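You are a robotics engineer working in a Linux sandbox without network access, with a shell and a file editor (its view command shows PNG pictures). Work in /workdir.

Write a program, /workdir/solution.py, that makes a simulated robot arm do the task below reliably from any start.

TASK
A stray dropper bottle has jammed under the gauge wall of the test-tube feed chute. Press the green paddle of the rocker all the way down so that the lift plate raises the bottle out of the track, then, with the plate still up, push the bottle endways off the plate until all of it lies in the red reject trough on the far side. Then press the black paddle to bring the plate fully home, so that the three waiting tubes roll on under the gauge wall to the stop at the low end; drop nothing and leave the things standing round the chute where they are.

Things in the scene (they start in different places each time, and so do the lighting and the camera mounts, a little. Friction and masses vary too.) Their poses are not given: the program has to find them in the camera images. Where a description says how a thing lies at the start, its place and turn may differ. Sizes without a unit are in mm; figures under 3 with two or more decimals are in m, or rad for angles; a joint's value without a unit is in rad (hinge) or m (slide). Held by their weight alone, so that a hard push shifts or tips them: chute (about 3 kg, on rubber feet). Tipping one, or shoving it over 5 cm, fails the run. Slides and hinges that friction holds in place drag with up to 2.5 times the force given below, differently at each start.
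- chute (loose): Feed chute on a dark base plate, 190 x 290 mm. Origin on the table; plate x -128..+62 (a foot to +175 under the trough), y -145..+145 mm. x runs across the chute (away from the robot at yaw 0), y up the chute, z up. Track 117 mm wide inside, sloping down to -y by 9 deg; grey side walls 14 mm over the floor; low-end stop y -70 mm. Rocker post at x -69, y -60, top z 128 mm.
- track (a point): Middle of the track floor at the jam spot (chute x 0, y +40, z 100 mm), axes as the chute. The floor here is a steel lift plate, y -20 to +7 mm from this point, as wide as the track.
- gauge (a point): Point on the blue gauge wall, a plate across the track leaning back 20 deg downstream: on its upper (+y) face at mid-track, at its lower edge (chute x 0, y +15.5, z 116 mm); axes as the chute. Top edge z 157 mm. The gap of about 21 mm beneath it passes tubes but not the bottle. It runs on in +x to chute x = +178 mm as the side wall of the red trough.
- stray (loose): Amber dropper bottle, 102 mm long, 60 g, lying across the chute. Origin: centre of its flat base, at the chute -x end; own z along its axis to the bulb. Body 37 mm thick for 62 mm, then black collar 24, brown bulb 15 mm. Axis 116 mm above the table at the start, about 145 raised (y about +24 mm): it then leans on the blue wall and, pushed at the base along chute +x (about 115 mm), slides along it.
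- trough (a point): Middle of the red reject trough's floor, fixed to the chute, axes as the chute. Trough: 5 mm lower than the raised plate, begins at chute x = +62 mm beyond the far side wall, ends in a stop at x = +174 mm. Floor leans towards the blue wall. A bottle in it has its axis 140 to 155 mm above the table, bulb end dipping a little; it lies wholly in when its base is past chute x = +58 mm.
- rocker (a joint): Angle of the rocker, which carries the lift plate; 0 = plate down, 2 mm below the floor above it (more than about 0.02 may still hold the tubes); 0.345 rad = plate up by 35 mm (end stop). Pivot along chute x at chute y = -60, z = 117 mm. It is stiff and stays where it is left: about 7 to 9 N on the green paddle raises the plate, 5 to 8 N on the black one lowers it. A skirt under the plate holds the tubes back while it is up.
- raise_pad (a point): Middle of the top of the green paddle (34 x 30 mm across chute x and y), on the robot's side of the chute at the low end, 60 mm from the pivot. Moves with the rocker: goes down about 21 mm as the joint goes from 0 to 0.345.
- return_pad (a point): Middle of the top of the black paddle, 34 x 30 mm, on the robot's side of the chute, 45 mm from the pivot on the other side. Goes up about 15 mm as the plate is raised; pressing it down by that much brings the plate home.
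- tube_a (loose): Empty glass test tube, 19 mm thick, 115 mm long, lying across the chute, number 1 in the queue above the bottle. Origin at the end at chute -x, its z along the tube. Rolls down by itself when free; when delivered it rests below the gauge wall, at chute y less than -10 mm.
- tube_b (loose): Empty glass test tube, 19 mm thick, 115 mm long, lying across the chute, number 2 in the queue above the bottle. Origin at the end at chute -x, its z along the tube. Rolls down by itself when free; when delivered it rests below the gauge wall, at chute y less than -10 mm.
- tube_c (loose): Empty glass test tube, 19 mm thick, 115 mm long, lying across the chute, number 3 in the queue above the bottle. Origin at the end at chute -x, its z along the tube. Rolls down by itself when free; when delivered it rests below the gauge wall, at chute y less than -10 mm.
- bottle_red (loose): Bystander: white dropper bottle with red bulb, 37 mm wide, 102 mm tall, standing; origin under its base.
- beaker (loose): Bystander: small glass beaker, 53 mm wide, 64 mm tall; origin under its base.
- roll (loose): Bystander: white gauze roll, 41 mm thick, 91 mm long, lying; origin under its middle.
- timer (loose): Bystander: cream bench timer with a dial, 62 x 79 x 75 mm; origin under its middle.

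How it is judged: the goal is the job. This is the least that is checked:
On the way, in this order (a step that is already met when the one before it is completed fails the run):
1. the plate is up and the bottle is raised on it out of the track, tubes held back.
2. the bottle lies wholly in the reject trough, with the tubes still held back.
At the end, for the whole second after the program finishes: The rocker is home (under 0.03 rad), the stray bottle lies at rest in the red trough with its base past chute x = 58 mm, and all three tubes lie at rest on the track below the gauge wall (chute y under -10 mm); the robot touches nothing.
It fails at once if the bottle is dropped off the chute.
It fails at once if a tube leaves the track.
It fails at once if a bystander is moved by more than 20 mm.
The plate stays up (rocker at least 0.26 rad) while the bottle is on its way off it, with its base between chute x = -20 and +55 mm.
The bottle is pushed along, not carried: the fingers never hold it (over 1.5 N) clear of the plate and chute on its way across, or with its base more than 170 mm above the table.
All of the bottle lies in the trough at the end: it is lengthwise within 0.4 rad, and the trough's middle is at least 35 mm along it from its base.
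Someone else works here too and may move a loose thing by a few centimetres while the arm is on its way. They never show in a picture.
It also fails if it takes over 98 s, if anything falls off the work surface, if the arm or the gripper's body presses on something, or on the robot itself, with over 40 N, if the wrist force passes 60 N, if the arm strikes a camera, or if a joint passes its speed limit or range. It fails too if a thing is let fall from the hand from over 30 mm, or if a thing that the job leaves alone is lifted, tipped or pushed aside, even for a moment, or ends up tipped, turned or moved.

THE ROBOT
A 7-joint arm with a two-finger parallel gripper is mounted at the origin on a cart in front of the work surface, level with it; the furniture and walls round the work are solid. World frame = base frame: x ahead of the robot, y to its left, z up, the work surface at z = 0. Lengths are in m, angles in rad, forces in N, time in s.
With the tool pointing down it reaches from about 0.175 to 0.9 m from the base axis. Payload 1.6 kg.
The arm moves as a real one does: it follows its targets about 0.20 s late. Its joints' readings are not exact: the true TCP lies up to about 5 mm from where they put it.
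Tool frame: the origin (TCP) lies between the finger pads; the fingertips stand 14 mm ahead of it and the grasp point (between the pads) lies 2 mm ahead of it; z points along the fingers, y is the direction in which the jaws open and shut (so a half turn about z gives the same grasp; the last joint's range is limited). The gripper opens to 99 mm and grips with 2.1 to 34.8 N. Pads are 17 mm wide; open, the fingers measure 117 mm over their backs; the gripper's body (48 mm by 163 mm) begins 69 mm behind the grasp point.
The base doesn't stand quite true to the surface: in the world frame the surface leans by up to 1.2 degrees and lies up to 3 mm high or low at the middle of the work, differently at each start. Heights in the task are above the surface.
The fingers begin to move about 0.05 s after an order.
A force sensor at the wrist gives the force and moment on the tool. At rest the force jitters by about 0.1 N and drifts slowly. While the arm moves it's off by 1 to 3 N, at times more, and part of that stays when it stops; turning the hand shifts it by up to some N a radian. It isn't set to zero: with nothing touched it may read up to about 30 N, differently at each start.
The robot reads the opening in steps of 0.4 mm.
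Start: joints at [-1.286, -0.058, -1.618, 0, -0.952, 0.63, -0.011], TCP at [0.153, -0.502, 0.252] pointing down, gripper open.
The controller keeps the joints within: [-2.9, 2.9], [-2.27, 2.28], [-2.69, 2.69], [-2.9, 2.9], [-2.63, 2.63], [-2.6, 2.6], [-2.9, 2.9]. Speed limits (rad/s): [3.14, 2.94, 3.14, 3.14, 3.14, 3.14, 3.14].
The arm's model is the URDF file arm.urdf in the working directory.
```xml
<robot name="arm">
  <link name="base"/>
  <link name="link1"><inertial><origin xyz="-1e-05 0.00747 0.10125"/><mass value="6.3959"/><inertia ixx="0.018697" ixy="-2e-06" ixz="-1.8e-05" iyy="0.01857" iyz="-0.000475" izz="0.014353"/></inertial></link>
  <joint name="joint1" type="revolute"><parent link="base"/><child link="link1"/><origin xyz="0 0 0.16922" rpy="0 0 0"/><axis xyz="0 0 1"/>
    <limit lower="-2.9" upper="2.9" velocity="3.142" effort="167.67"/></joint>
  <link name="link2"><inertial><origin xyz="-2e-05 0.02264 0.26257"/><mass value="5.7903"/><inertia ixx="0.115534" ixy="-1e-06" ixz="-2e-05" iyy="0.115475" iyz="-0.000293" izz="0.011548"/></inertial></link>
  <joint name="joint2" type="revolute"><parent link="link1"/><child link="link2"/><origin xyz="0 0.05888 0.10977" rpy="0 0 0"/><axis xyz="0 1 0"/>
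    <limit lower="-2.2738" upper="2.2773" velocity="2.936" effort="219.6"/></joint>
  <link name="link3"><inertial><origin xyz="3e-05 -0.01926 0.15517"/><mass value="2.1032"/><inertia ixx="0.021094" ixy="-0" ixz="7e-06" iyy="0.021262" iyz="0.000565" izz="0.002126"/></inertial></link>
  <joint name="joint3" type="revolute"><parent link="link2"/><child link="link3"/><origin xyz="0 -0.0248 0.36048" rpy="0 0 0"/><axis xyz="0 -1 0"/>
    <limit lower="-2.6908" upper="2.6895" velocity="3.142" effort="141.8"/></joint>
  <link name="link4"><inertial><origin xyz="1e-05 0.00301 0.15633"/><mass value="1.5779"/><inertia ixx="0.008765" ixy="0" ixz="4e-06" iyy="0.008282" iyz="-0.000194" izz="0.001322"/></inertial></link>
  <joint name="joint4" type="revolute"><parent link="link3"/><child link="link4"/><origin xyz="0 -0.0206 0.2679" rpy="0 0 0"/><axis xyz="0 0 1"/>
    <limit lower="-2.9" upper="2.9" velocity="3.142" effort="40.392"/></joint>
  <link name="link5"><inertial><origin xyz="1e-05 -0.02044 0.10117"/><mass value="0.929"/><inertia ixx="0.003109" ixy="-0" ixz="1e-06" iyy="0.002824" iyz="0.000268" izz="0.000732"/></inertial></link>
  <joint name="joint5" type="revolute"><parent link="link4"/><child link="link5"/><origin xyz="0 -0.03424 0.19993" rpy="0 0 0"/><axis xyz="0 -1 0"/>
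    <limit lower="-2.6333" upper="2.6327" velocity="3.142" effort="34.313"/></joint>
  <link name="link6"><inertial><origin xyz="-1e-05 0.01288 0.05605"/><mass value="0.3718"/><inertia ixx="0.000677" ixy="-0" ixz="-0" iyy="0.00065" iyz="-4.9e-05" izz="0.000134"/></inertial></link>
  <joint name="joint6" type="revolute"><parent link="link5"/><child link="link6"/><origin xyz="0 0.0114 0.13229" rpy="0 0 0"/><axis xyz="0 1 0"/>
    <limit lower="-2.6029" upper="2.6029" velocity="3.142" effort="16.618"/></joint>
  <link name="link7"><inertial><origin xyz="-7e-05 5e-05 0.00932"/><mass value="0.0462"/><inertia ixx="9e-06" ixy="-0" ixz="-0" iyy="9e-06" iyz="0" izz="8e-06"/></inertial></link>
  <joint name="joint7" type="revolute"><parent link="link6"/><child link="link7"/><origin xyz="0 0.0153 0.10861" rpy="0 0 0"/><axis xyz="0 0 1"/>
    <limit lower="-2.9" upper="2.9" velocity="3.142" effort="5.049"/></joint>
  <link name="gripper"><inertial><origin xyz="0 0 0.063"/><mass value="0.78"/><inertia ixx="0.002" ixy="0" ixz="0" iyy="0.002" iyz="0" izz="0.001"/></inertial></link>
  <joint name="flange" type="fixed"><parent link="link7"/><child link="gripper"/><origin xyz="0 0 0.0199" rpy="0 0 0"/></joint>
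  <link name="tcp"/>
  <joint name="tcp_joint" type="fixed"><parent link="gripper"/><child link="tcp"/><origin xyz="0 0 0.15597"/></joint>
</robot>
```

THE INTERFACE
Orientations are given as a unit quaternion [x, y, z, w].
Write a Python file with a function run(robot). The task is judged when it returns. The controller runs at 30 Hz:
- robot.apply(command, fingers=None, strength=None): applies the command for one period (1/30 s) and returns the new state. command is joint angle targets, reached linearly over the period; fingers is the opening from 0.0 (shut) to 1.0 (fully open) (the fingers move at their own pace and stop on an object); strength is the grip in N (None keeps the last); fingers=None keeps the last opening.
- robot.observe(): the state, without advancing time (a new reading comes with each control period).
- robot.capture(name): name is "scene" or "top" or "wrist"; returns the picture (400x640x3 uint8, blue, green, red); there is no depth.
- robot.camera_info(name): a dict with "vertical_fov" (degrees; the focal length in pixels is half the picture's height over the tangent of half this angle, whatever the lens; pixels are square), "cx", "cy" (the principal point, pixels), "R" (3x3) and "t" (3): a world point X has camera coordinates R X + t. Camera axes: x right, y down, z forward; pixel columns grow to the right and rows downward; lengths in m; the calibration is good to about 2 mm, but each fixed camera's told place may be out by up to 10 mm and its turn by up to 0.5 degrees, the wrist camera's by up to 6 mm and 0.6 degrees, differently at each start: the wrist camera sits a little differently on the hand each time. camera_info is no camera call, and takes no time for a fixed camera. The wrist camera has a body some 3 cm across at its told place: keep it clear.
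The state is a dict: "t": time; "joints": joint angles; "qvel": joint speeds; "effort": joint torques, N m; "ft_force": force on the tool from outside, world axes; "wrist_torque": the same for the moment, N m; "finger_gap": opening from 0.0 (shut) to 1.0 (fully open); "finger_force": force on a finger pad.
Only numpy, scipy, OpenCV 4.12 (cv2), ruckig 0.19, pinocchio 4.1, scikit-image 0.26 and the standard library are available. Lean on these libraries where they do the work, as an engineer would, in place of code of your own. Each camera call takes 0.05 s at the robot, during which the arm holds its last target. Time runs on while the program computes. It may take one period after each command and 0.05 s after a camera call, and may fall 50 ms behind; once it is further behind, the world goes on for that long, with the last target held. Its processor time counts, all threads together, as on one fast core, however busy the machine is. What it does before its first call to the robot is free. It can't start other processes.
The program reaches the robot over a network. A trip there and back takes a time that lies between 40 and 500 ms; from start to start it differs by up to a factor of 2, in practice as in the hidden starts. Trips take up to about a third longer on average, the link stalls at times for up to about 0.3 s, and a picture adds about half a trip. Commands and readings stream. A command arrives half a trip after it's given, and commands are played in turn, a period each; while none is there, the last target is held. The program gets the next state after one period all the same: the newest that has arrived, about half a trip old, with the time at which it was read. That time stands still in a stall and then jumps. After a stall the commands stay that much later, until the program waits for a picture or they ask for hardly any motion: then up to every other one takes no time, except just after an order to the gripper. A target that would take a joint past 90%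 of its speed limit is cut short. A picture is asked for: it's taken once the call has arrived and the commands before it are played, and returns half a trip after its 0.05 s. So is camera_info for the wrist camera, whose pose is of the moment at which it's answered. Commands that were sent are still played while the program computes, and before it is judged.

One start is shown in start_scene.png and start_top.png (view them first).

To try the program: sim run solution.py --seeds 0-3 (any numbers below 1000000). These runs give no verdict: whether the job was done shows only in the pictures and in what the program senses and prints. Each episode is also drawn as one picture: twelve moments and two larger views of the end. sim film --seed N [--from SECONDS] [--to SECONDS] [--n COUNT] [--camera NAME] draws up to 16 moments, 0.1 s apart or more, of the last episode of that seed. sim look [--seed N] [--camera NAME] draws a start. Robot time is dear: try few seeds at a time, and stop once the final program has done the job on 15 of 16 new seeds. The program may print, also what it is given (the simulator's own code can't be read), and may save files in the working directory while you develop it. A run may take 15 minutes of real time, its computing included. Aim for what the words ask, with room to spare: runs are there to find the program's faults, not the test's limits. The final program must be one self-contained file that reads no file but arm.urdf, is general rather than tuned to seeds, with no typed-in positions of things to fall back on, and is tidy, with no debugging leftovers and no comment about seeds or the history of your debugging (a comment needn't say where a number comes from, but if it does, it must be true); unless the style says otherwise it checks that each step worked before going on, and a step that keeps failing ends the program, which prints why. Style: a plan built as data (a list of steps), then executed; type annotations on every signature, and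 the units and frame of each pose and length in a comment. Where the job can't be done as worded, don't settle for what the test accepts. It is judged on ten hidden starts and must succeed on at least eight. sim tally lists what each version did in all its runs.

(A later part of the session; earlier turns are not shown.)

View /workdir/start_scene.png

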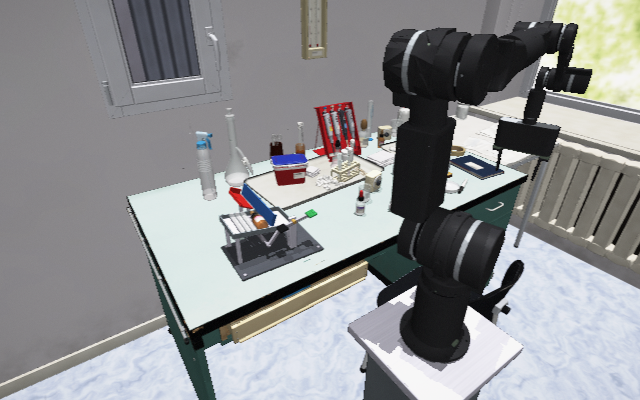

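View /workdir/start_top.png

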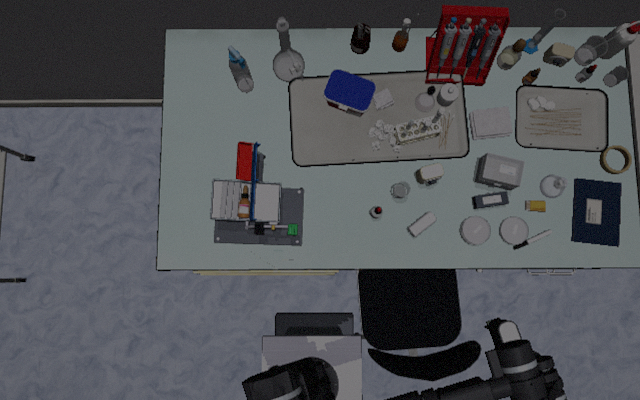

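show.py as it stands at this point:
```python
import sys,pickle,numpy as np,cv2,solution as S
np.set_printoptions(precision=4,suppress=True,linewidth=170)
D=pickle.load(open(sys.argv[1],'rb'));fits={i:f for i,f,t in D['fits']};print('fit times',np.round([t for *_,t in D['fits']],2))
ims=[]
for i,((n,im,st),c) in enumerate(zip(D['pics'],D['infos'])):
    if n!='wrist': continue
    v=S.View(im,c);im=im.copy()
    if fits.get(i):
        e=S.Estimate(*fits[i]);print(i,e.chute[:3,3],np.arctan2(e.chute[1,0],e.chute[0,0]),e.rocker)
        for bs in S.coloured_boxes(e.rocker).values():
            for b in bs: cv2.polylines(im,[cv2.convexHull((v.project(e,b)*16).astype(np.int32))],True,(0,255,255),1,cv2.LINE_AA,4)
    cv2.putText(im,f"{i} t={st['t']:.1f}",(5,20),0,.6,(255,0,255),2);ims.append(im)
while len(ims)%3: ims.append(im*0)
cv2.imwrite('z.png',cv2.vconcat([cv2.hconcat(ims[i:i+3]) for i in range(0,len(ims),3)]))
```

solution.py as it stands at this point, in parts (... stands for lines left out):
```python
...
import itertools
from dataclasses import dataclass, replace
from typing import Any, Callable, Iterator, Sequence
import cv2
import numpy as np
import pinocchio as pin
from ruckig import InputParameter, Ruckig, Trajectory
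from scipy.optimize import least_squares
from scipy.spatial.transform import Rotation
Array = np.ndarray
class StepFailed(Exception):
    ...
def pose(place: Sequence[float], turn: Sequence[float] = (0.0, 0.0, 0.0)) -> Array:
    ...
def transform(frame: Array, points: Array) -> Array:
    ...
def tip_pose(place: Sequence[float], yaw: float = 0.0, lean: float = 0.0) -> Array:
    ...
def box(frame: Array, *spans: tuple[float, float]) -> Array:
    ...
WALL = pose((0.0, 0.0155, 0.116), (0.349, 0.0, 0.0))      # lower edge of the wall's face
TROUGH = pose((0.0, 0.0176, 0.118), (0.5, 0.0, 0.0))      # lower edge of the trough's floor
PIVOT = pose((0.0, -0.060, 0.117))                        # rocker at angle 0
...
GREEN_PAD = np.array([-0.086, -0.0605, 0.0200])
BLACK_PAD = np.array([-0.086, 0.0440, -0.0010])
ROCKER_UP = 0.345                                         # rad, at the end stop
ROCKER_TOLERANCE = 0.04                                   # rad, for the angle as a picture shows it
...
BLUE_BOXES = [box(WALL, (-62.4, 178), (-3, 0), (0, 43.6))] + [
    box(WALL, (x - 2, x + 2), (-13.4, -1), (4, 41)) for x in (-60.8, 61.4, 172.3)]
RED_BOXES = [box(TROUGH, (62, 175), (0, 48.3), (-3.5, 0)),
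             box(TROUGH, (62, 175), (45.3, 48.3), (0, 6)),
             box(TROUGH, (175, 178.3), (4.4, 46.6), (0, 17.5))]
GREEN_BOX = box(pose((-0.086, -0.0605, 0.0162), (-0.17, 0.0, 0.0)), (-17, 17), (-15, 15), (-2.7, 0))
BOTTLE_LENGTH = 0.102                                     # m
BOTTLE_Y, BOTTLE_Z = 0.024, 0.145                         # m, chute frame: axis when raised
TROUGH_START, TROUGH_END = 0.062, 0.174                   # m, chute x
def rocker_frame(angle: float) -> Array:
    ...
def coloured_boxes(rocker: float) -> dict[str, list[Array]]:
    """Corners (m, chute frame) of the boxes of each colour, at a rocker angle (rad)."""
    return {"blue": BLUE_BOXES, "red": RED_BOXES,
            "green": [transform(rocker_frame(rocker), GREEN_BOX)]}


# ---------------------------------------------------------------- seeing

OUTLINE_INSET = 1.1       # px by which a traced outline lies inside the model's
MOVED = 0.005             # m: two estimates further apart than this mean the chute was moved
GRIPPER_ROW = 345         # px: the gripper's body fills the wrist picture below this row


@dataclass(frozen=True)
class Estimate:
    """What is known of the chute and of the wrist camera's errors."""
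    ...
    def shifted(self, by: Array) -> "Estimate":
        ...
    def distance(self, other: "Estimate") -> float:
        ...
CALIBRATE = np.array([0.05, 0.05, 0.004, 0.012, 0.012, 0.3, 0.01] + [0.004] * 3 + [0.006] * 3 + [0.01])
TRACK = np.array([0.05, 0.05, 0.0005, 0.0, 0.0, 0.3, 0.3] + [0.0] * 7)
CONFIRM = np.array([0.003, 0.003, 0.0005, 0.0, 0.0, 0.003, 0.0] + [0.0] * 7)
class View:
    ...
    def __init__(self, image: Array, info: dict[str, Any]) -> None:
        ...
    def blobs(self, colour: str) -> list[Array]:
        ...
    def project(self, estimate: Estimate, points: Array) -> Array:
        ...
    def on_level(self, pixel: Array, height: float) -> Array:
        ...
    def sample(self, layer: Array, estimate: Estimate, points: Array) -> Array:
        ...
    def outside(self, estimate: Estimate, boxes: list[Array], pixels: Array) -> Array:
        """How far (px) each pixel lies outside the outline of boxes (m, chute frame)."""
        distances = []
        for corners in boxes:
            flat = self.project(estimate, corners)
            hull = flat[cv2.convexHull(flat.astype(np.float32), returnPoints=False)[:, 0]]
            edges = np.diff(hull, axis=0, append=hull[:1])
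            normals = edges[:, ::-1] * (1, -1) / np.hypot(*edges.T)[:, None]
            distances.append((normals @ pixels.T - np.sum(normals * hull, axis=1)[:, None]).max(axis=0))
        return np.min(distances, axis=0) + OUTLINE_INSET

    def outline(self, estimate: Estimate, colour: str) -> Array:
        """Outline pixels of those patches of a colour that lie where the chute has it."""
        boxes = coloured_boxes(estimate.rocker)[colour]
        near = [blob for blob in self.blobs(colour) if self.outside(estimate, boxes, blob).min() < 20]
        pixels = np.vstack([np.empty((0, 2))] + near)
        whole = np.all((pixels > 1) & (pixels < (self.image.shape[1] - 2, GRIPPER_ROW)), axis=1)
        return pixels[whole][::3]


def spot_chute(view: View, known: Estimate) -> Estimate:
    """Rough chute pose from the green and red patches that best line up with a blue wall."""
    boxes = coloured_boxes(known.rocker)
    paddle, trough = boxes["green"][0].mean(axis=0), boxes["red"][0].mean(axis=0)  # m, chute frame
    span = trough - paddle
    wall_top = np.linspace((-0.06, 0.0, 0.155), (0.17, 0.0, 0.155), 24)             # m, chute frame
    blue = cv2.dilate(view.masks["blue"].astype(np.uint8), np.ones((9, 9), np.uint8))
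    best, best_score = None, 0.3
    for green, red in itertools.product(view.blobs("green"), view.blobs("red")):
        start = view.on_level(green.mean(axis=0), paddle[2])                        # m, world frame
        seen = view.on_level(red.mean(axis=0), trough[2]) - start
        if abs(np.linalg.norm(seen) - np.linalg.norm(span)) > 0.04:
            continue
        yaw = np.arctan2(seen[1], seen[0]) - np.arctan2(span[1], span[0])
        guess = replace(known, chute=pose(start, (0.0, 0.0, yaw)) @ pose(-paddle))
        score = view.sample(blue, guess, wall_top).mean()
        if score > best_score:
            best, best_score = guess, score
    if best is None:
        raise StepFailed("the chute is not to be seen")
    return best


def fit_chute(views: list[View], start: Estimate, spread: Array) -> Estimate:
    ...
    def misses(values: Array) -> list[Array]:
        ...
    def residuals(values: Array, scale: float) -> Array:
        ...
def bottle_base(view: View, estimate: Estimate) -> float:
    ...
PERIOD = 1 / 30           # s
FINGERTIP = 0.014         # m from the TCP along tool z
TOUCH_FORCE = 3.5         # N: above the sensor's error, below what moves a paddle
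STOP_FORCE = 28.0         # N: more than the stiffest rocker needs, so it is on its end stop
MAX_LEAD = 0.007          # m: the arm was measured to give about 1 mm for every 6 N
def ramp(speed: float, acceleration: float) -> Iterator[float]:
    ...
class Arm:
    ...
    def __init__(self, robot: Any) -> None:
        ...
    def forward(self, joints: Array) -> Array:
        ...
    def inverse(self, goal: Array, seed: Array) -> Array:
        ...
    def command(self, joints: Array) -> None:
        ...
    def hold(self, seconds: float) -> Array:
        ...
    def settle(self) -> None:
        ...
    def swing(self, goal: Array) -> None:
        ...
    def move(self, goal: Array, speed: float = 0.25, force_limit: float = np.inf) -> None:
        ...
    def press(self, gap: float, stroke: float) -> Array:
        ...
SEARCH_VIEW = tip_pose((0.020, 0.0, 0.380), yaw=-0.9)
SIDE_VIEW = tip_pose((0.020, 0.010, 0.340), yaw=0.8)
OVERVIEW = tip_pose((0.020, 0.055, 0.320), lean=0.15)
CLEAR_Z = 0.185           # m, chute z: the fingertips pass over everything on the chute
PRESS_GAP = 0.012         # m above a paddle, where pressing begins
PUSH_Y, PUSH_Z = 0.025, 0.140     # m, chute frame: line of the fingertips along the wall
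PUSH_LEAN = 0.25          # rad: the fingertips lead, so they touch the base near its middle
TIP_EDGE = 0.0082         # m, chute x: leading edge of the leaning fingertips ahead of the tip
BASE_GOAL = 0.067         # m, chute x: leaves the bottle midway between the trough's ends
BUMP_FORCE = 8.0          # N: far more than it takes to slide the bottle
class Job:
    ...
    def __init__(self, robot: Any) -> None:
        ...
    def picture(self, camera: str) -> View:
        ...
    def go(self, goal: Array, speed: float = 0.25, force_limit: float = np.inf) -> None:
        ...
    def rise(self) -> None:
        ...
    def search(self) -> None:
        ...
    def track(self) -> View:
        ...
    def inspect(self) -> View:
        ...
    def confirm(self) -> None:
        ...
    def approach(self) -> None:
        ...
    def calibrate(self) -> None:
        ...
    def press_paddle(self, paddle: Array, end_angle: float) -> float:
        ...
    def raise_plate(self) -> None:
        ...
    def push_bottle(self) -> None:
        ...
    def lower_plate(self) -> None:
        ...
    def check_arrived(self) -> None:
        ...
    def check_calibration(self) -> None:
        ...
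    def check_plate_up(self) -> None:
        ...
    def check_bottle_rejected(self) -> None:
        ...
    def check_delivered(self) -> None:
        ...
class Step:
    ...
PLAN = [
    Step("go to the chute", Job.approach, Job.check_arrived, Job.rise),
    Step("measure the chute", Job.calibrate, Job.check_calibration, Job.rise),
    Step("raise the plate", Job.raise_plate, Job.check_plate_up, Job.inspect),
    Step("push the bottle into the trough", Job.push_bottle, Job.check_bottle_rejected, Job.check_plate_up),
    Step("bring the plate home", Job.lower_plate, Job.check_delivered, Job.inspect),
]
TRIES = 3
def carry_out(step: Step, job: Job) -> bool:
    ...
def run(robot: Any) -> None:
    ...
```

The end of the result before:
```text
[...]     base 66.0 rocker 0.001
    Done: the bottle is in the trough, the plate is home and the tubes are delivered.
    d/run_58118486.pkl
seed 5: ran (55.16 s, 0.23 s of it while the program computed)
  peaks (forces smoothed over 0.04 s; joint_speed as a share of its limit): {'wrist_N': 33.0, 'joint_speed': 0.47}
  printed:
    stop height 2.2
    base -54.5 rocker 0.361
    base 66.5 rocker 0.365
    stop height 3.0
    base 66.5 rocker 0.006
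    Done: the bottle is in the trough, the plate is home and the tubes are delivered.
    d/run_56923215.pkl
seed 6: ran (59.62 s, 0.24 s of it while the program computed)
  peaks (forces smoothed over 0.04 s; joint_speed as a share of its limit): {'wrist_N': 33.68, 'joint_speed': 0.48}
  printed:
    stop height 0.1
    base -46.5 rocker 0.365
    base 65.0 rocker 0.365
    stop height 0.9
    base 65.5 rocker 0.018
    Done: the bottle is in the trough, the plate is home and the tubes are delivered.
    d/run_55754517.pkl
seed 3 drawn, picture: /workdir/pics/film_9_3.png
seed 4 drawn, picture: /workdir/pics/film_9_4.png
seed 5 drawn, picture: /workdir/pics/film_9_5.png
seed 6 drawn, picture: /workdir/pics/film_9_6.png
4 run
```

```bash
cd /workdir; python3 show.py d/run_55839652.pkl; python3 - <<'E'
import pickle,numpy as np,cv2,solution as S
D=pickle.load(open('d/run_55839652.pkl','rb'));rows=[]
for i in (3,4):
    v=S.View(D['pics'][i][1],D['infos'][i]);m=np.dstack([v.masks[k] for k in('blue','green','red')]).astype(np.uint8)*255;m[v.masks['amber']]=(0,160,255)
    rows.append(cv2.hconcat([v.image,m]))
cv2.imwrite('z2.png',cv2.vconcat(rows))
E
```

View /workdir/z2.png

```text
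fit times [0.36 0.03 0.03 0.04 0.04 0.03]
3 [ 0.5804  0.0835 -0.0022] 0.12169373135469705 -0.005902121699893431
5 [ 0.5804  0.0834 -0.0022] 0.12249985970007618 -0.004308805677611444
7 [ 0.5803  0.0834 -0.0022] 0.12228177439495279 -0.004689922329028424
```

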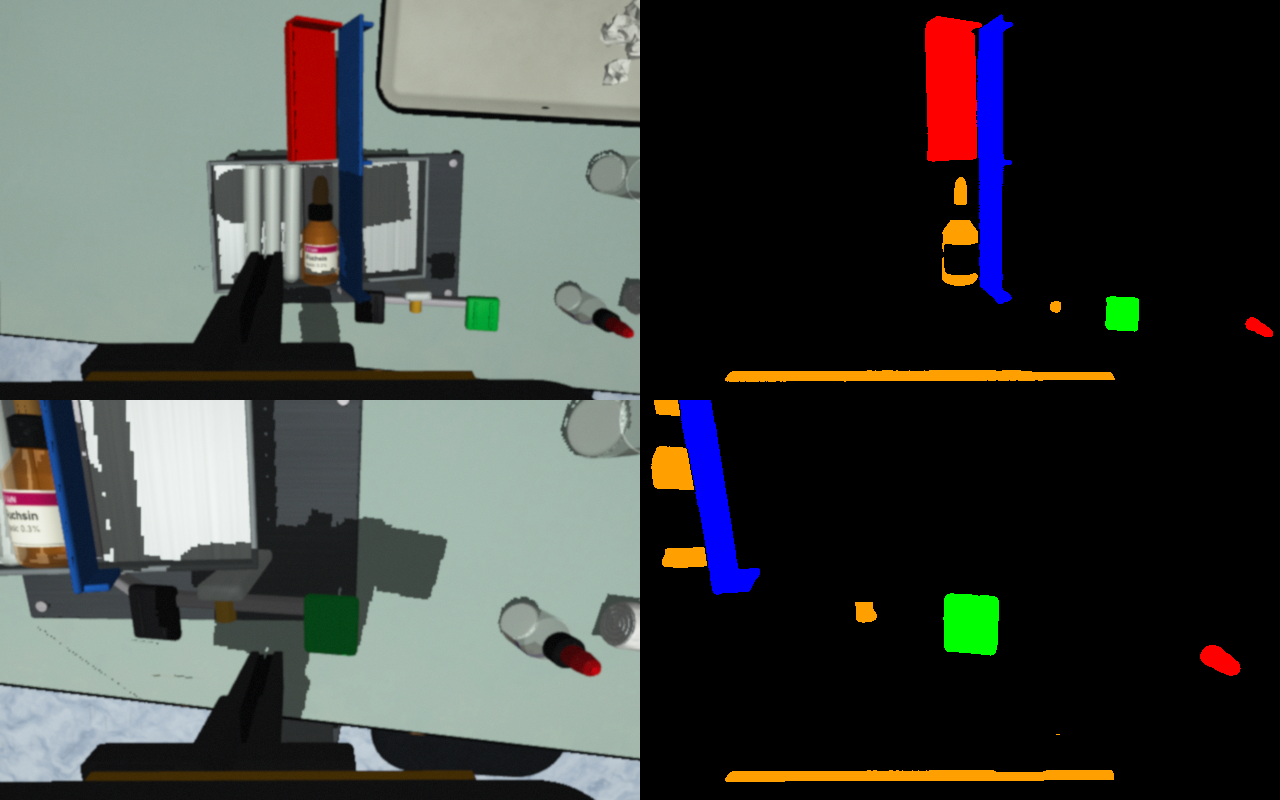

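```bash
cd /workdir; cat > geo3.py <<'E'
import pickle,glob,numpy as np,cv2,solution as S
from scipy.optimize import least_squares
from scipy.sparse import lil_matrix
np.set_printoptions(precision=3,suppress=True,linewidth=170)
G0=dict(wx0=-62.4,wt=3,wy=15.5,wh0=0,wh1=43.6,r0=-60.8,r1=61.4,r2=172.3,rw=4,rd=13.4,rv0=4,rv1=41,ta=0.5,ty=17.6,tz=118,tw=48.3,tt=3.5,lh=6,sx1=178.3,sx0=175,su0=4.4,su1=46.6,sh=17.5,gx=-86,gy=-60.5,gz=18,ga=-0.17,gt=5,gw=17,gl=15,ins=0)
keys=list(G0);g0=np.array([G0[k] for k in keys],float);gs=np.array([0.03 if k in('ta','ga') else .01 if k=='wy' else 1.5 for k in keys])
def model(g,a):
    W=S.pose((0,g['wy']/1e3,.116),(.349,0,0));T=S.pose((0,g['ty']/1e3,g['tz']/1e3),(g['ta'],0,0));b=S.box
    return dict(blue=[b(W,(g['wx0'],178),(-g['wt'],0),(g['wh0'],g['wh1']))]+[b(W,(g[k]-g['rw']/2,g[k]+g['rw']/2),(-g['rd'],-1),(g['rv0'],g['rv1'])) for k in('r0','r1','r2')],
      red=[b(T,(62,g['sx0']),(0,g['tw']),(-g['tt'],0)),b(T,(62,g['sx0']),(g['tw']-3,g['tw']),(0,g['lh'])),b(T,(g['sx0'],g['sx1']),(g['su0'],g['su1']),(0,g['sh']))],
      green=[b(S.rocker_frame(a)@S.pose((g['gx']/1e3,g['gy']/1e3,g['gz']/1e3),(g['ga'],0,0)),(-g['gw'],g['gw']),(-g['gl'],g['gl']),(-g['gt'],0))])
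runs=[]
for f in sorted(glob.glob('d/run_*.pkl')):
    D=pickle.load(open(f,'rb'));fits={i:x for i,x,_ in D['fits'] if x};e=S.Estimate(*fits[3]);vs=[];a=0
    for i in range(1,len(D['pics'])):
        if len(D['pics'])==9 and i>4: break
        if i in fits: a=.345*(fits[i][1]>.2)
        v=S.View(D['pics'][i][1],D['infos'][i]);ee=S.replace(e,rocker=a);vs.append((v,a,{c:v.outline(ee,c)[::2] for c in('blue','red','green')}))
    runs.append((S.replace(e,rocker=0.),vs))
sp=S.CALIBRATE.copy();sp[6]=0;sp[13]=.03
ng=len(keys)
def resrun(g,y,e,vs,detail=False):
    e=e.shifted(y[:14]*sp);out=[];M={a:model(g,a) for a in(0,.345)}
    for j,(v,a,o) in enumerate(vs):
        ee=e.shifted(np.r_[y[14+3*j:17+3*j]*3e-4,np.zeros(11)])
        for c in o:
            if len(o[c]):
                m=v.outside(ee,M[a][c],o[c])+g['ins'];out.append(np.sign(m)*np.sqrt(np.log1p(m**2)))
                if detail: print(f'{c[0]}{np.median(m):5.1f}/{np.percentile(m,90):4.1f}',end=' ')
        if detail: print(y[14+3*j:17+3*j]*.3)
    return np.concatenate(out+[y])
ns=[14+3*len(vs) for _,vs in runs];off=np.cumsum([ng]+ns)
def parts(x):
    g=dict(zip(keys,g0+gs*x[:ng]));return [resrun(g,x[off[i]:off[i+1]],*r) for i,r in enumerate(runs)]+[x[:ng]*3]
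x=np.zeros(off[-1]);P=parts(x);ro=np.cumsum([0]+[len(p) for p in P]);sp_=lil_matrix((ro[-1],len(x)));sp_[:,:ng]=1
for i in range(len(runs)): sp_[ro[i]:ro[i+1],off[i]:off[i+1]]=1
from scipy.optimize._numdiff import approx_derivative,group_columns
gr=group_columns(sp_);F=lambda x:np.concatenate(parts(x))
s=least_squares(F,x,jac=lambda x:approx_derivative(F,x,method='2-point',abs_step=1e-5,sparsity=(sp_,gr)).toarray(),max_nfev=25,ftol=1e-5);x=s.x
g=dict(zip(keys,g0+gs*x[:ng]));print({k:round(float(v),2) for k,v in g.items()})
for i,r in enumerate(runs):
    e=r[0].shifted(x[off[i]:off[i]+14]*sp);print('run',i,'lens',r[0].lens,e.lens,'mount',r[0].mount[:3,3]*1e3,e.mount[:3,3]*1e3,'chute',(e.chute[:3,3]-r[0].chute[:3,3])*1e3,e.chute[2,:2],r[0].chute[2,:2])
    resrun(g,x[off[i]:off[i+1]],*r,True)
E
time OMP_NUM_THREADS=1 python3 geo3.py
```

```text
{'wx0': -62.2, 'wt': 3.53, 'wy': 15.5, 'wh0': 1.33, 'wh1': 44.03, 'r0': -60.64, 'r1': 60.99, 'r2': 172.32, 'rw': 4.2, 'rd': 14.2, 'rv0': 3.35, 'rv1': 41.57, 'ta': 0.5, 'ty': 16.97, 'tz': 117.97, 'tw': 48.48, 'tt': 3.02, 'lh': 5.97, 'sx1': 177.86, 'sx0': 174.82, 'su0': 4.99, 'su1': 47.11, 'sh': 17.79, 'gx': -86.07, 'gy': -60.33, 'gz': 15.57, 'ga': -0.16, 'gt': 4.34, 'gw': 16.59, 'gl': 14.66, 'ins': -0.14}
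run 0 lens 0.004810364819786931 0.0099758418779597 mount [-3.688  3.928  0.175] [-3.814  3.299 -0.176] chute [-0.83  -0.213  0.195] [-0.012  0.002] [-0.003  0.005]
b -0.5/ 0.6 r  0.3/ 0.6 g  0.2/ 0.8 [-0.041 -0.035  0.032]
b -0.1/ 0.4 r -0.0/ 0.5 g  0.2/ 0.5 [-0.007 -0.038 -0.039]
b -0.2/ 0.6 r  0.0/ 0.4 g  0.3/ 0.4 [-0.011 -0.056 -0.023]
b  0.0/ 0.6 g -0.0/ 0.8 [0.044 0.041 0.079]
b -0.0/ 0.7 r -0.0/ 0.5 g  0.1/ 0.7 [ 0.014  0.084 -0.049]
run 1 lens 0.005217595889693428 0.002593036950654888 mount [ 1.597  3.063 -4.984] [ 2.636  2.801 -3.889] chute [-0.377 -1.539  1.623] [-0.014  0.004] [-0.009  0.02 ]
b  0.3/ 1.4 r  0.2/ 0.6 g  0.7/ 1.3 [-0.118 -0.111  0.074]
b  0.2/ 1.3 r  0.1/ 0.7 g  0.0/ 0.3 [-0.046 -0.072  0.007]
b -0.1/ 1.0 r  0.1/ 0.6 g -0.2/ 0.3 [-0.078  0.015 -0.11 ]
b -0.0/ 1.3 g  0.6/ 1.1 [0.345 0.2   0.576]
b -0.1/ 0.9 r  0.1/ 0.6 g -0.1/ 0.5 [-0.097 -0.008 -0.156]
b -0.2/ 0.7 r -0.4/ 0.4 g -0.0/ 0.6 [0.149 0.064 0.074]
b -0.2/ 0.6 g -0.0/ 0.5 [ 0.063  0.094 -0.138]
b -0.2/ 0.3 r -0.3/ 0.3 g  0.0/ 0.8 [ 0.003 -0.072 -0.077]
b -0.1/ 0.4 g -0.0/ 1.0 [-0.195 -0.033 -0.106]
b -0.3/ 0.7 r -0.3/ 0.5 g -0.1/ 0.3 [-0.029 -0.085 -0.135]
run 2 lens 0.001071873271182613 0.0070203924070139055 mount [ 0.119  2.371 -2.758] [ 0.865  1.684 -2.184] chute [ 0.628 -2.058  0.433] [0.02  0.006] [0.018 0.024]
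b  0.4/ 1.4 r  0.1/ 0.5 g  0.4/ 0.8 [-0.07   0.037 -0.017]
b  0.4/ 1.3 r  0.2/ 0.5 g  0.3/ 0.6 [-0.09   0.001 -0.025]
b  0.1/ 1.5 r  0.0/ 1.0 g -0.1/ 0.4 [ 0.046 -0.004 -0.157]
b  0.5/ 1.2 g  0.4/ 0.9 [ 0.113 -0.037  0.202]
run 3 lens -0.0029169999766500195 0.0013529249949277974 mount [-0.089  6.788 -0.517] [0.513 5.492 1.022] chute [-0.298 -1.792  1.804] [-0.005  0.028] [-0.005  0.043]
b  0.3/ 1.0 r -0.1/ 0.4 g  0.3/ 1.2 [-0.037  0.04  -0.012]
b  0.5/ 1.2 r -0.0/ 0.5 g -0.2/ 0.7 [-0.07   0.008  0.019]
b  0.1/ 0.9 r -0.1/ 0.5 g -0.0/ 0.7 [-0.097  0.131 -0.135]
b  0.1/ 0.8 g -0.7/ 0.1 [ 0.129  0.007 -0.222]
b  0.0/ 0.9 r -0.1/ 0.2 g  0.1/ 0.9 [-0.088  0.062 -0.041]
b -0.2/ 0.4 r -0.2/ 0.6 g  0.1/ 0.6 [ 0.15  -0.109  0.057]
b -0.4/ 0.4 g  0.2/ 0.9 [ 0.065 -0.051  0.13 ]
b -0.0/ 0.7 r -0.4/-0.0 g  0.1/ 1.1 [-0.055 -0.025 -0.03 ]
b  0.6/ 1.1 g -0.4/ 0.1 [-0.064  0.016  0.298]
b -0.2/ 0.4 r -0.4/ 0.3 g -0.1/ 1.3 [ 0.063 -0.086 -0.055]
run 4 lens 0.00029269352544294676 0.005824568725086312 mount [-0.516 -1.296 -2.197] [ 1.887 -3.291  0.61 ] chute [-0.272 -1.778  2.918] [-0.001  0.021] [0.    0.036]
b  0.4/ 1.2 r  0.1/ 0.5 g  0.6/ 1.1 [-0.102 -0.032  0.021]
b  0.1/ 0.9 r  0.0/ 0.5 g -0.3/ 0.5 [-0.101  0.016  0.041]
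b -0.0/ 0.8 r -0.0/ 0.5 g  0.3/ 1.0 [-0.107  0.078 -0.057]
b  0.1/ 0.5 g  0.1/ 1.0 [ 0.085 -0.014  0.336]
b -0.2/ 0.7 r  0.0/ 0.5 g  0.1/ 1.0 [ 0.018  0.045 -0.041]
b -0.1/ 0.4 g -0.0/ 0.3 [ 0.131  0.051 -0.055]
b -0.1/ 0.3 g  0.0/ 0.6 [ 0.103 -0.045 -0.207]
b -0.2/ 0.4 r -0.6/ 0.5 g  0.2/ 1.0 [-0.02  -0.012 -0.044]
b -0.3/ 0.3 g  0.0/ 0.3 [-0.048 -0.051  0.033]
b -0.1/ 0.5 r -0.1/ 0.4 g  0.3/ 1.0 [ 0.039 -0.047 -0.012]
run 5 lens -0.0019374406170467613 0.0059510187787638665 mount [-0.381 -0.691  2.294] [ 0.54  -0.563  4.138] chute [-0.121 -1.356  1.553] [-0.014 -0.001] [-0.007  0.013]
b  0.2/ 1.4 r  0.2/ 0.6 g  0.5/ 0.8 [-0.133 -0.041  0.039]
b  0.3/ 1.3 r  0.1/ 0.5 g -1.0/ 0.1 [-0.132 -0.001  0.052]
b -0.2/ 0.7 r -0.1/ 0.3 g -0.3/ 0.2 [-0.111  0.018 -0.083]
b  0.2/ 0.9 g  0.1/ 0.6 [0.269 0.218 0.49 ]
b -0.2/ 0.4 r -0.1/ 0.3 g -0.5/-0.0 [-0.017  0.055 -0.046]
b -0.4/ 0.6 g -0.2/ 0.3 [ 0.115 -0.114 -0.104]
b -0.1/ 0.3 g -0.2/ 0.3 [ 0.001  0.053 -0.211]
b -0.4/ 0.3 r -0.5/ 0.3 g -0.3/ 0.3 [ 0.043 -0.085 -0.062]
b -0.0/ 0.4 g -0.4/ 0.1 [-0.162 -0.01   0.02 ]
b -0.4/ 0.2 r -0.5/ 0.3 g -0.4/ 0.1 [ 0.125 -0.099 -0.086]

real	0m23.886s
user	0m23.368s
sys	0m0.884s
```

```bash
cd /workdir; cp solution.py v1.py; python3 - <<'E'
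s=open('solution.py').read()
a=s.index('    def outline(self');b=s.index('def spot_chute')
s=s[:a]+'''    def outline(self, estimate: Estimate, colour: str) -> Array:
        """Sub-pixel outline (px) of those patches of a colour that lie where the chute has it."""
        boxes = coloured_boxes(estimate.rocker)[colour]
        near = [blob for blob in self.blobs(colour) if self.outside(estimate, boxes, blob).min() < 20]
        if not near:
            return np.empty((0, 2))
        pixels = np.vstack(near)[::3]
        along = np.vstack([np.roll(blob, -3, axis=0) - np.roll(blob, 3, axis=0) for blob in near])[::3]
        outward = along[:, ::-1] * (-1, 1) / np.maximum(np.hypot(*along.T), 1e-6)[:, None]
        # The edge is where the colour is halfway between inside and outside, whatever the light.
        steps = np.linspace(-2.0, 2.5, 10)                                          # px
        across = (pixels[:, None] + steps[:, None] * outward[:, None]).astype(np.float32)
        colours = cv2.remap(self.image.astype(np.float32), across, None, cv2.INTER_LINEAR)
        colours -= colours[:, -1:]
        inside = np.einsum("nsc,nc->ns", colours, colours[:, 0]) / (1 + np.sum(colours[:, :1] ** 2, axis=2))
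        edge = pixels + outward * (steps[0] + np.trapezoid(inside.clip(0, 1), steps))[:, None]
        return edge[np.all((pixels > 3) & (pixels < (self.image.shape[1] - 4, GRIPPER_ROW)), axis=1)]


'''+s[b:]
s=s.replace(" + OUTLINE_INSET","").replace("OUTLINE_INSET = 1.1       # px by which a traced outline lies inside the model's\n","")
open('solution.py','w').write(s)
import numpy as np,cv2
m=np.zeros((40,40),np.uint8);m[10:30,10:30]=1;c=cv2.findContours(m,cv2.RETR_EXTERNAL,cv2.CHAIN_APPROX_NONE)[0][0][:,0];al=c[8]-c[2];print(c[5],al[::-1]*(-1,1))
E
time OMP_NUM_THREADS=1 python3 geo3.py
```

```text
[10 15] [-6  0]
{'wx0': -61.98, 'wt': 3.62, 'wy': 15.5, 'wh0': 1.42, 'wh1': 44.12, 'r0': -60.64, 'r1': 60.66, 'r2': 172.21, 'rw': 3.86, 'rd': 14.31, 'rv0': 3.28, 'rv1': 41.22, 'ta': 0.5, 'ty': 17.13, 'tz': 117.79, 'tw': 48.3, 'tt': 3.21, 'lh': 6.02, 'sx1': 177.91, 'sx0': 174.61, 'su0': 4.65, 'su1': 46.95, 'sh': 17.79, 'gx': -86.29, 'gy': -60.67, 'gz': 15.66, 'ga': -0.17, 'gt': 4.55, 'gw': 16.62, 'gl': 14.74, 'ins': 0.34}
run 0 lens 0.004810364819786931 0.006221837278054535 mount [-3.688  3.928  0.175] [-3.665  4.076  0.413] chute [-1.063  0.682  0.876] [-0.014  0.006] [-0.003  0.005]
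b -0.1/ 0.6 r  0.1/ 0.3 g  0.1/ 0.5 [-0.025  0.003  0.01 ]
b  0.0/ 0.4 r  0.1/ 0.2 g -0.2/ 0.2 [-0.02  -0.015  0.02 ]
b -0.0/ 0.3 r  0.0/ 0.2 g  0.1/ 0.4 [-0.012 -0.053 -0.   ]
b -0.0/ 0.3 g -0.2/ 0.2 [ 0.004 -0.028  0.01 ]
b -0.1/ 0.5 r  0.0/ 0.2 g -0.1/ 0.3 [ 0.052  0.091 -0.034]
run 1 lens 0.005217595889693428 0.0032878293804000317 mount [ 1.597  3.063 -4.984] [ 2.731  2.862 -3.746] chute [ 0.031 -1.16   1.331] [-0.013  0.005] [-0.009  0.02 ]
b  0.2/ 1.3 r  0.1/ 0.3 g  0.1/ 0.4 [-0.072 -0.021  0.04 ]
b  0.2/ 1.4 r  0.1/ 0.3 g -0.1/ 0.2 [-0.071  0.018 -0.016]
b  0.0/ 1.1 r  0.0/ 0.3 g -0.0/ 0.2 [-0.067  0.025 -0.029]
b  0.0/ 0.3 g  0.1/ 0.5 [0.186 0.143 0.384]
b -0.0/ 1.2 r  0.1/ 0.3 g -0.2/ 0.3 [-0.083  0.006 -0.071]
b -0.1/ 0.2 r -0.5/-0.1 g  0.2/ 0.5 [ 0.165 -0.011 -0.012]
b -0.2/ 0.0 g  0.1/ 0.5 [ 0.029 -0.039 -0.106]
b -0.1/ 0.2 r -0.1/ 0.2 g -0.2/ 0.3 [-0.015 -0.04  -0.074]
b -0.1/ 0.1 g  0.1/ 1.3 [-0.078 -0.023  0.002]
b -0.1/ 0.2 r -0.1/ 0.3 g -0.1/ 0.1 [ 0.004 -0.059 -0.109]
run 2 lens 0.001071873271182613 0.003980695353883697 mount [ 0.119  2.371 -2.758] [ 1.083  1.964 -2.158] chute [ 0.756 -1.42   0.323] [0.02  0.008] [0.018 0.024]
b  0.2/ 1.2 r  0.1/ 0.3 g  0.0/ 0.4 [-0.067  0.049 -0.002]
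b  0.1/ 1.6 r  0.0/ 0.5 g -0.1/ 0.3 [-0.092  0.004 -0.077]
b  0.1/ 1.8 r -0.1/ 0.5 g -0.1/ 0.1 [ 0.029 -0.051 -0.13 ]
b  0.2/ 0.6 g  0.1/ 0.5 [ 0.13  -0.003  0.211]
run 3 lens -0.0029169999766500195 0.00280825222117271 mount [-0.089  6.788 -0.517] [0.985 5.864 1.414] chute [ 0.561 -2.569  1.058] [0.   0.02] [-0.005  0.043]
b  0.1/ 1.0 r -0.0/ 0.2 g  0.1/ 0.7 [-0.065  0.009  0.014]
b  0.1/ 1.3 r -0.0/ 0.3 g -0.2/ 0.0 [-0.06  -0.027 -0.004]
b  0.0/ 1.0 r -0.1/ 0.4 g -0.1/ 0.2 [-0.062  0.048 -0.116]
b  0.0/ 0.3 g -0.3/-0.0 [ 0.156  0.191 -0.029]
b -0.1/ 1.0 r -0.1/ 0.2 g -0.1/ 0.3 [-0.061  0.116 -0.053]
b -0.2/ 0.1 r -0.5/ 0.1 g  0.1/ 0.4 [ 0.174 -0.159  0.073]
b -0.3/ 0.1 g  0.2/ 0.5 [ 0.001 -0.151  0.07 ]
b -0.1/ 0.1 r -0.2/ 0.0 g -0.1/ 0.3 [-0.05   0.027 -0.03 ]
b  0.4/ 0.7 g -0.3/-0.0 [-0.047 -0.039  0.179]
b -0.2/ 0.2 r -0.1/ 0.1 g -0.0/ 0.2 [ 0.011 -0.021 -0.097]
run 4 lens 0.00029269352544294676 0.0033785830861556916 mount [-0.516 -1.296 -2.197] [ 2.216 -2.872  0.962] chute [ 0.275 -1.766  2.643] [0.    0.019] [0.    0.036]
b  0.2/ 1.1 r  0.1/ 0.4 g  0.3/ 0.5 [-0.117 -0.022  0.059]
b  0.1/ 0.5 r -0.0/ 0.2 g -0.4/ 0.4 [-0.105  0.005  0.005]
b  0.0/ 0.7 r -0.0/ 0.2 g  0.1/ 0.3 [-0.074  0.062 -0.056]
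b  0.0/ 0.3 g  0.2/ 0.4 [0.146 0.095 0.328]
b -0.0/ 0.6 r -0.0/ 0.3 g  0.0/ 0.4 [-0.022  0.069 -0.021]
b -0.1/ 0.4 g  0.1/ 0.4 [ 0.139 -0.044 -0.115]
b -0.3/ 0.0 g  0.2/ 0.4 [ 0.078 -0.095 -0.126]
b -0.1/ 0.2 r -0.1/ 0.2 g  0.0/ 0.4 [ 0.007  0.007 -0.057]
b -0.1/ 0.2 g -0.0/ 0.1 [-0.088 -0.077  0.033]
b -0.1/ 0.2 r -0.1/ 0.2 g  0.1/ 0.3 [ 0.034 -0.005 -0.035]
run 5 lens -0.0019374406170467613 0.003505753971628782 mount [-0.381 -0.691  2.294] [ 0.883 -0.834  4.405] chute [ 0.053 -0.713  1.967] [-0.011  0.001] [-0.007  0.013]
b  0.2/ 1.4 r  0.0/ 0.4 g  0.0/ 0.5 [-0.115 -0.031  0.021]
b  0.1/ 1.4 r  0.1/ 0.4 g -1.6/ 0.3 [-0.107 -0.007  0.056]
b -0.0/ 1.0 r -0.0/ 0.2 g  0.0/ 0.1 [-0.061  0.03  -0.06 ]
b  0.1/ 0.4 g -0.1/ 0.5 [0.115 0.183 0.35 ]
b -0.1/ 0.4 r -0.0/ 0.1 g -0.2/ 0.1 [-0.012  0.056 -0.037]
b -0.1/ 0.5 g  0.2/ 0.5 [ 0.08  -0.133 -0.137]
b -0.3/ 0.2 g  0.2/ 0.5 [ 0.045 -0.04  -0.116]
b -0.1/ 0.2 r -0.2/ 0.1 g -0.1/ 0.2 [ 0.018 -0.045 -0.029]
b -0.1/ 0.2 g -0.0/ 0.2 [-0.047  0.04   0.036]
b -0.1/ 0.2 r -0.2/ 0.2 g -0.0/ 0.2 [ 0.083 -0.057 -0.074]

real	0m20.250s
user	0m19.949s
sys	0m0.774s
```

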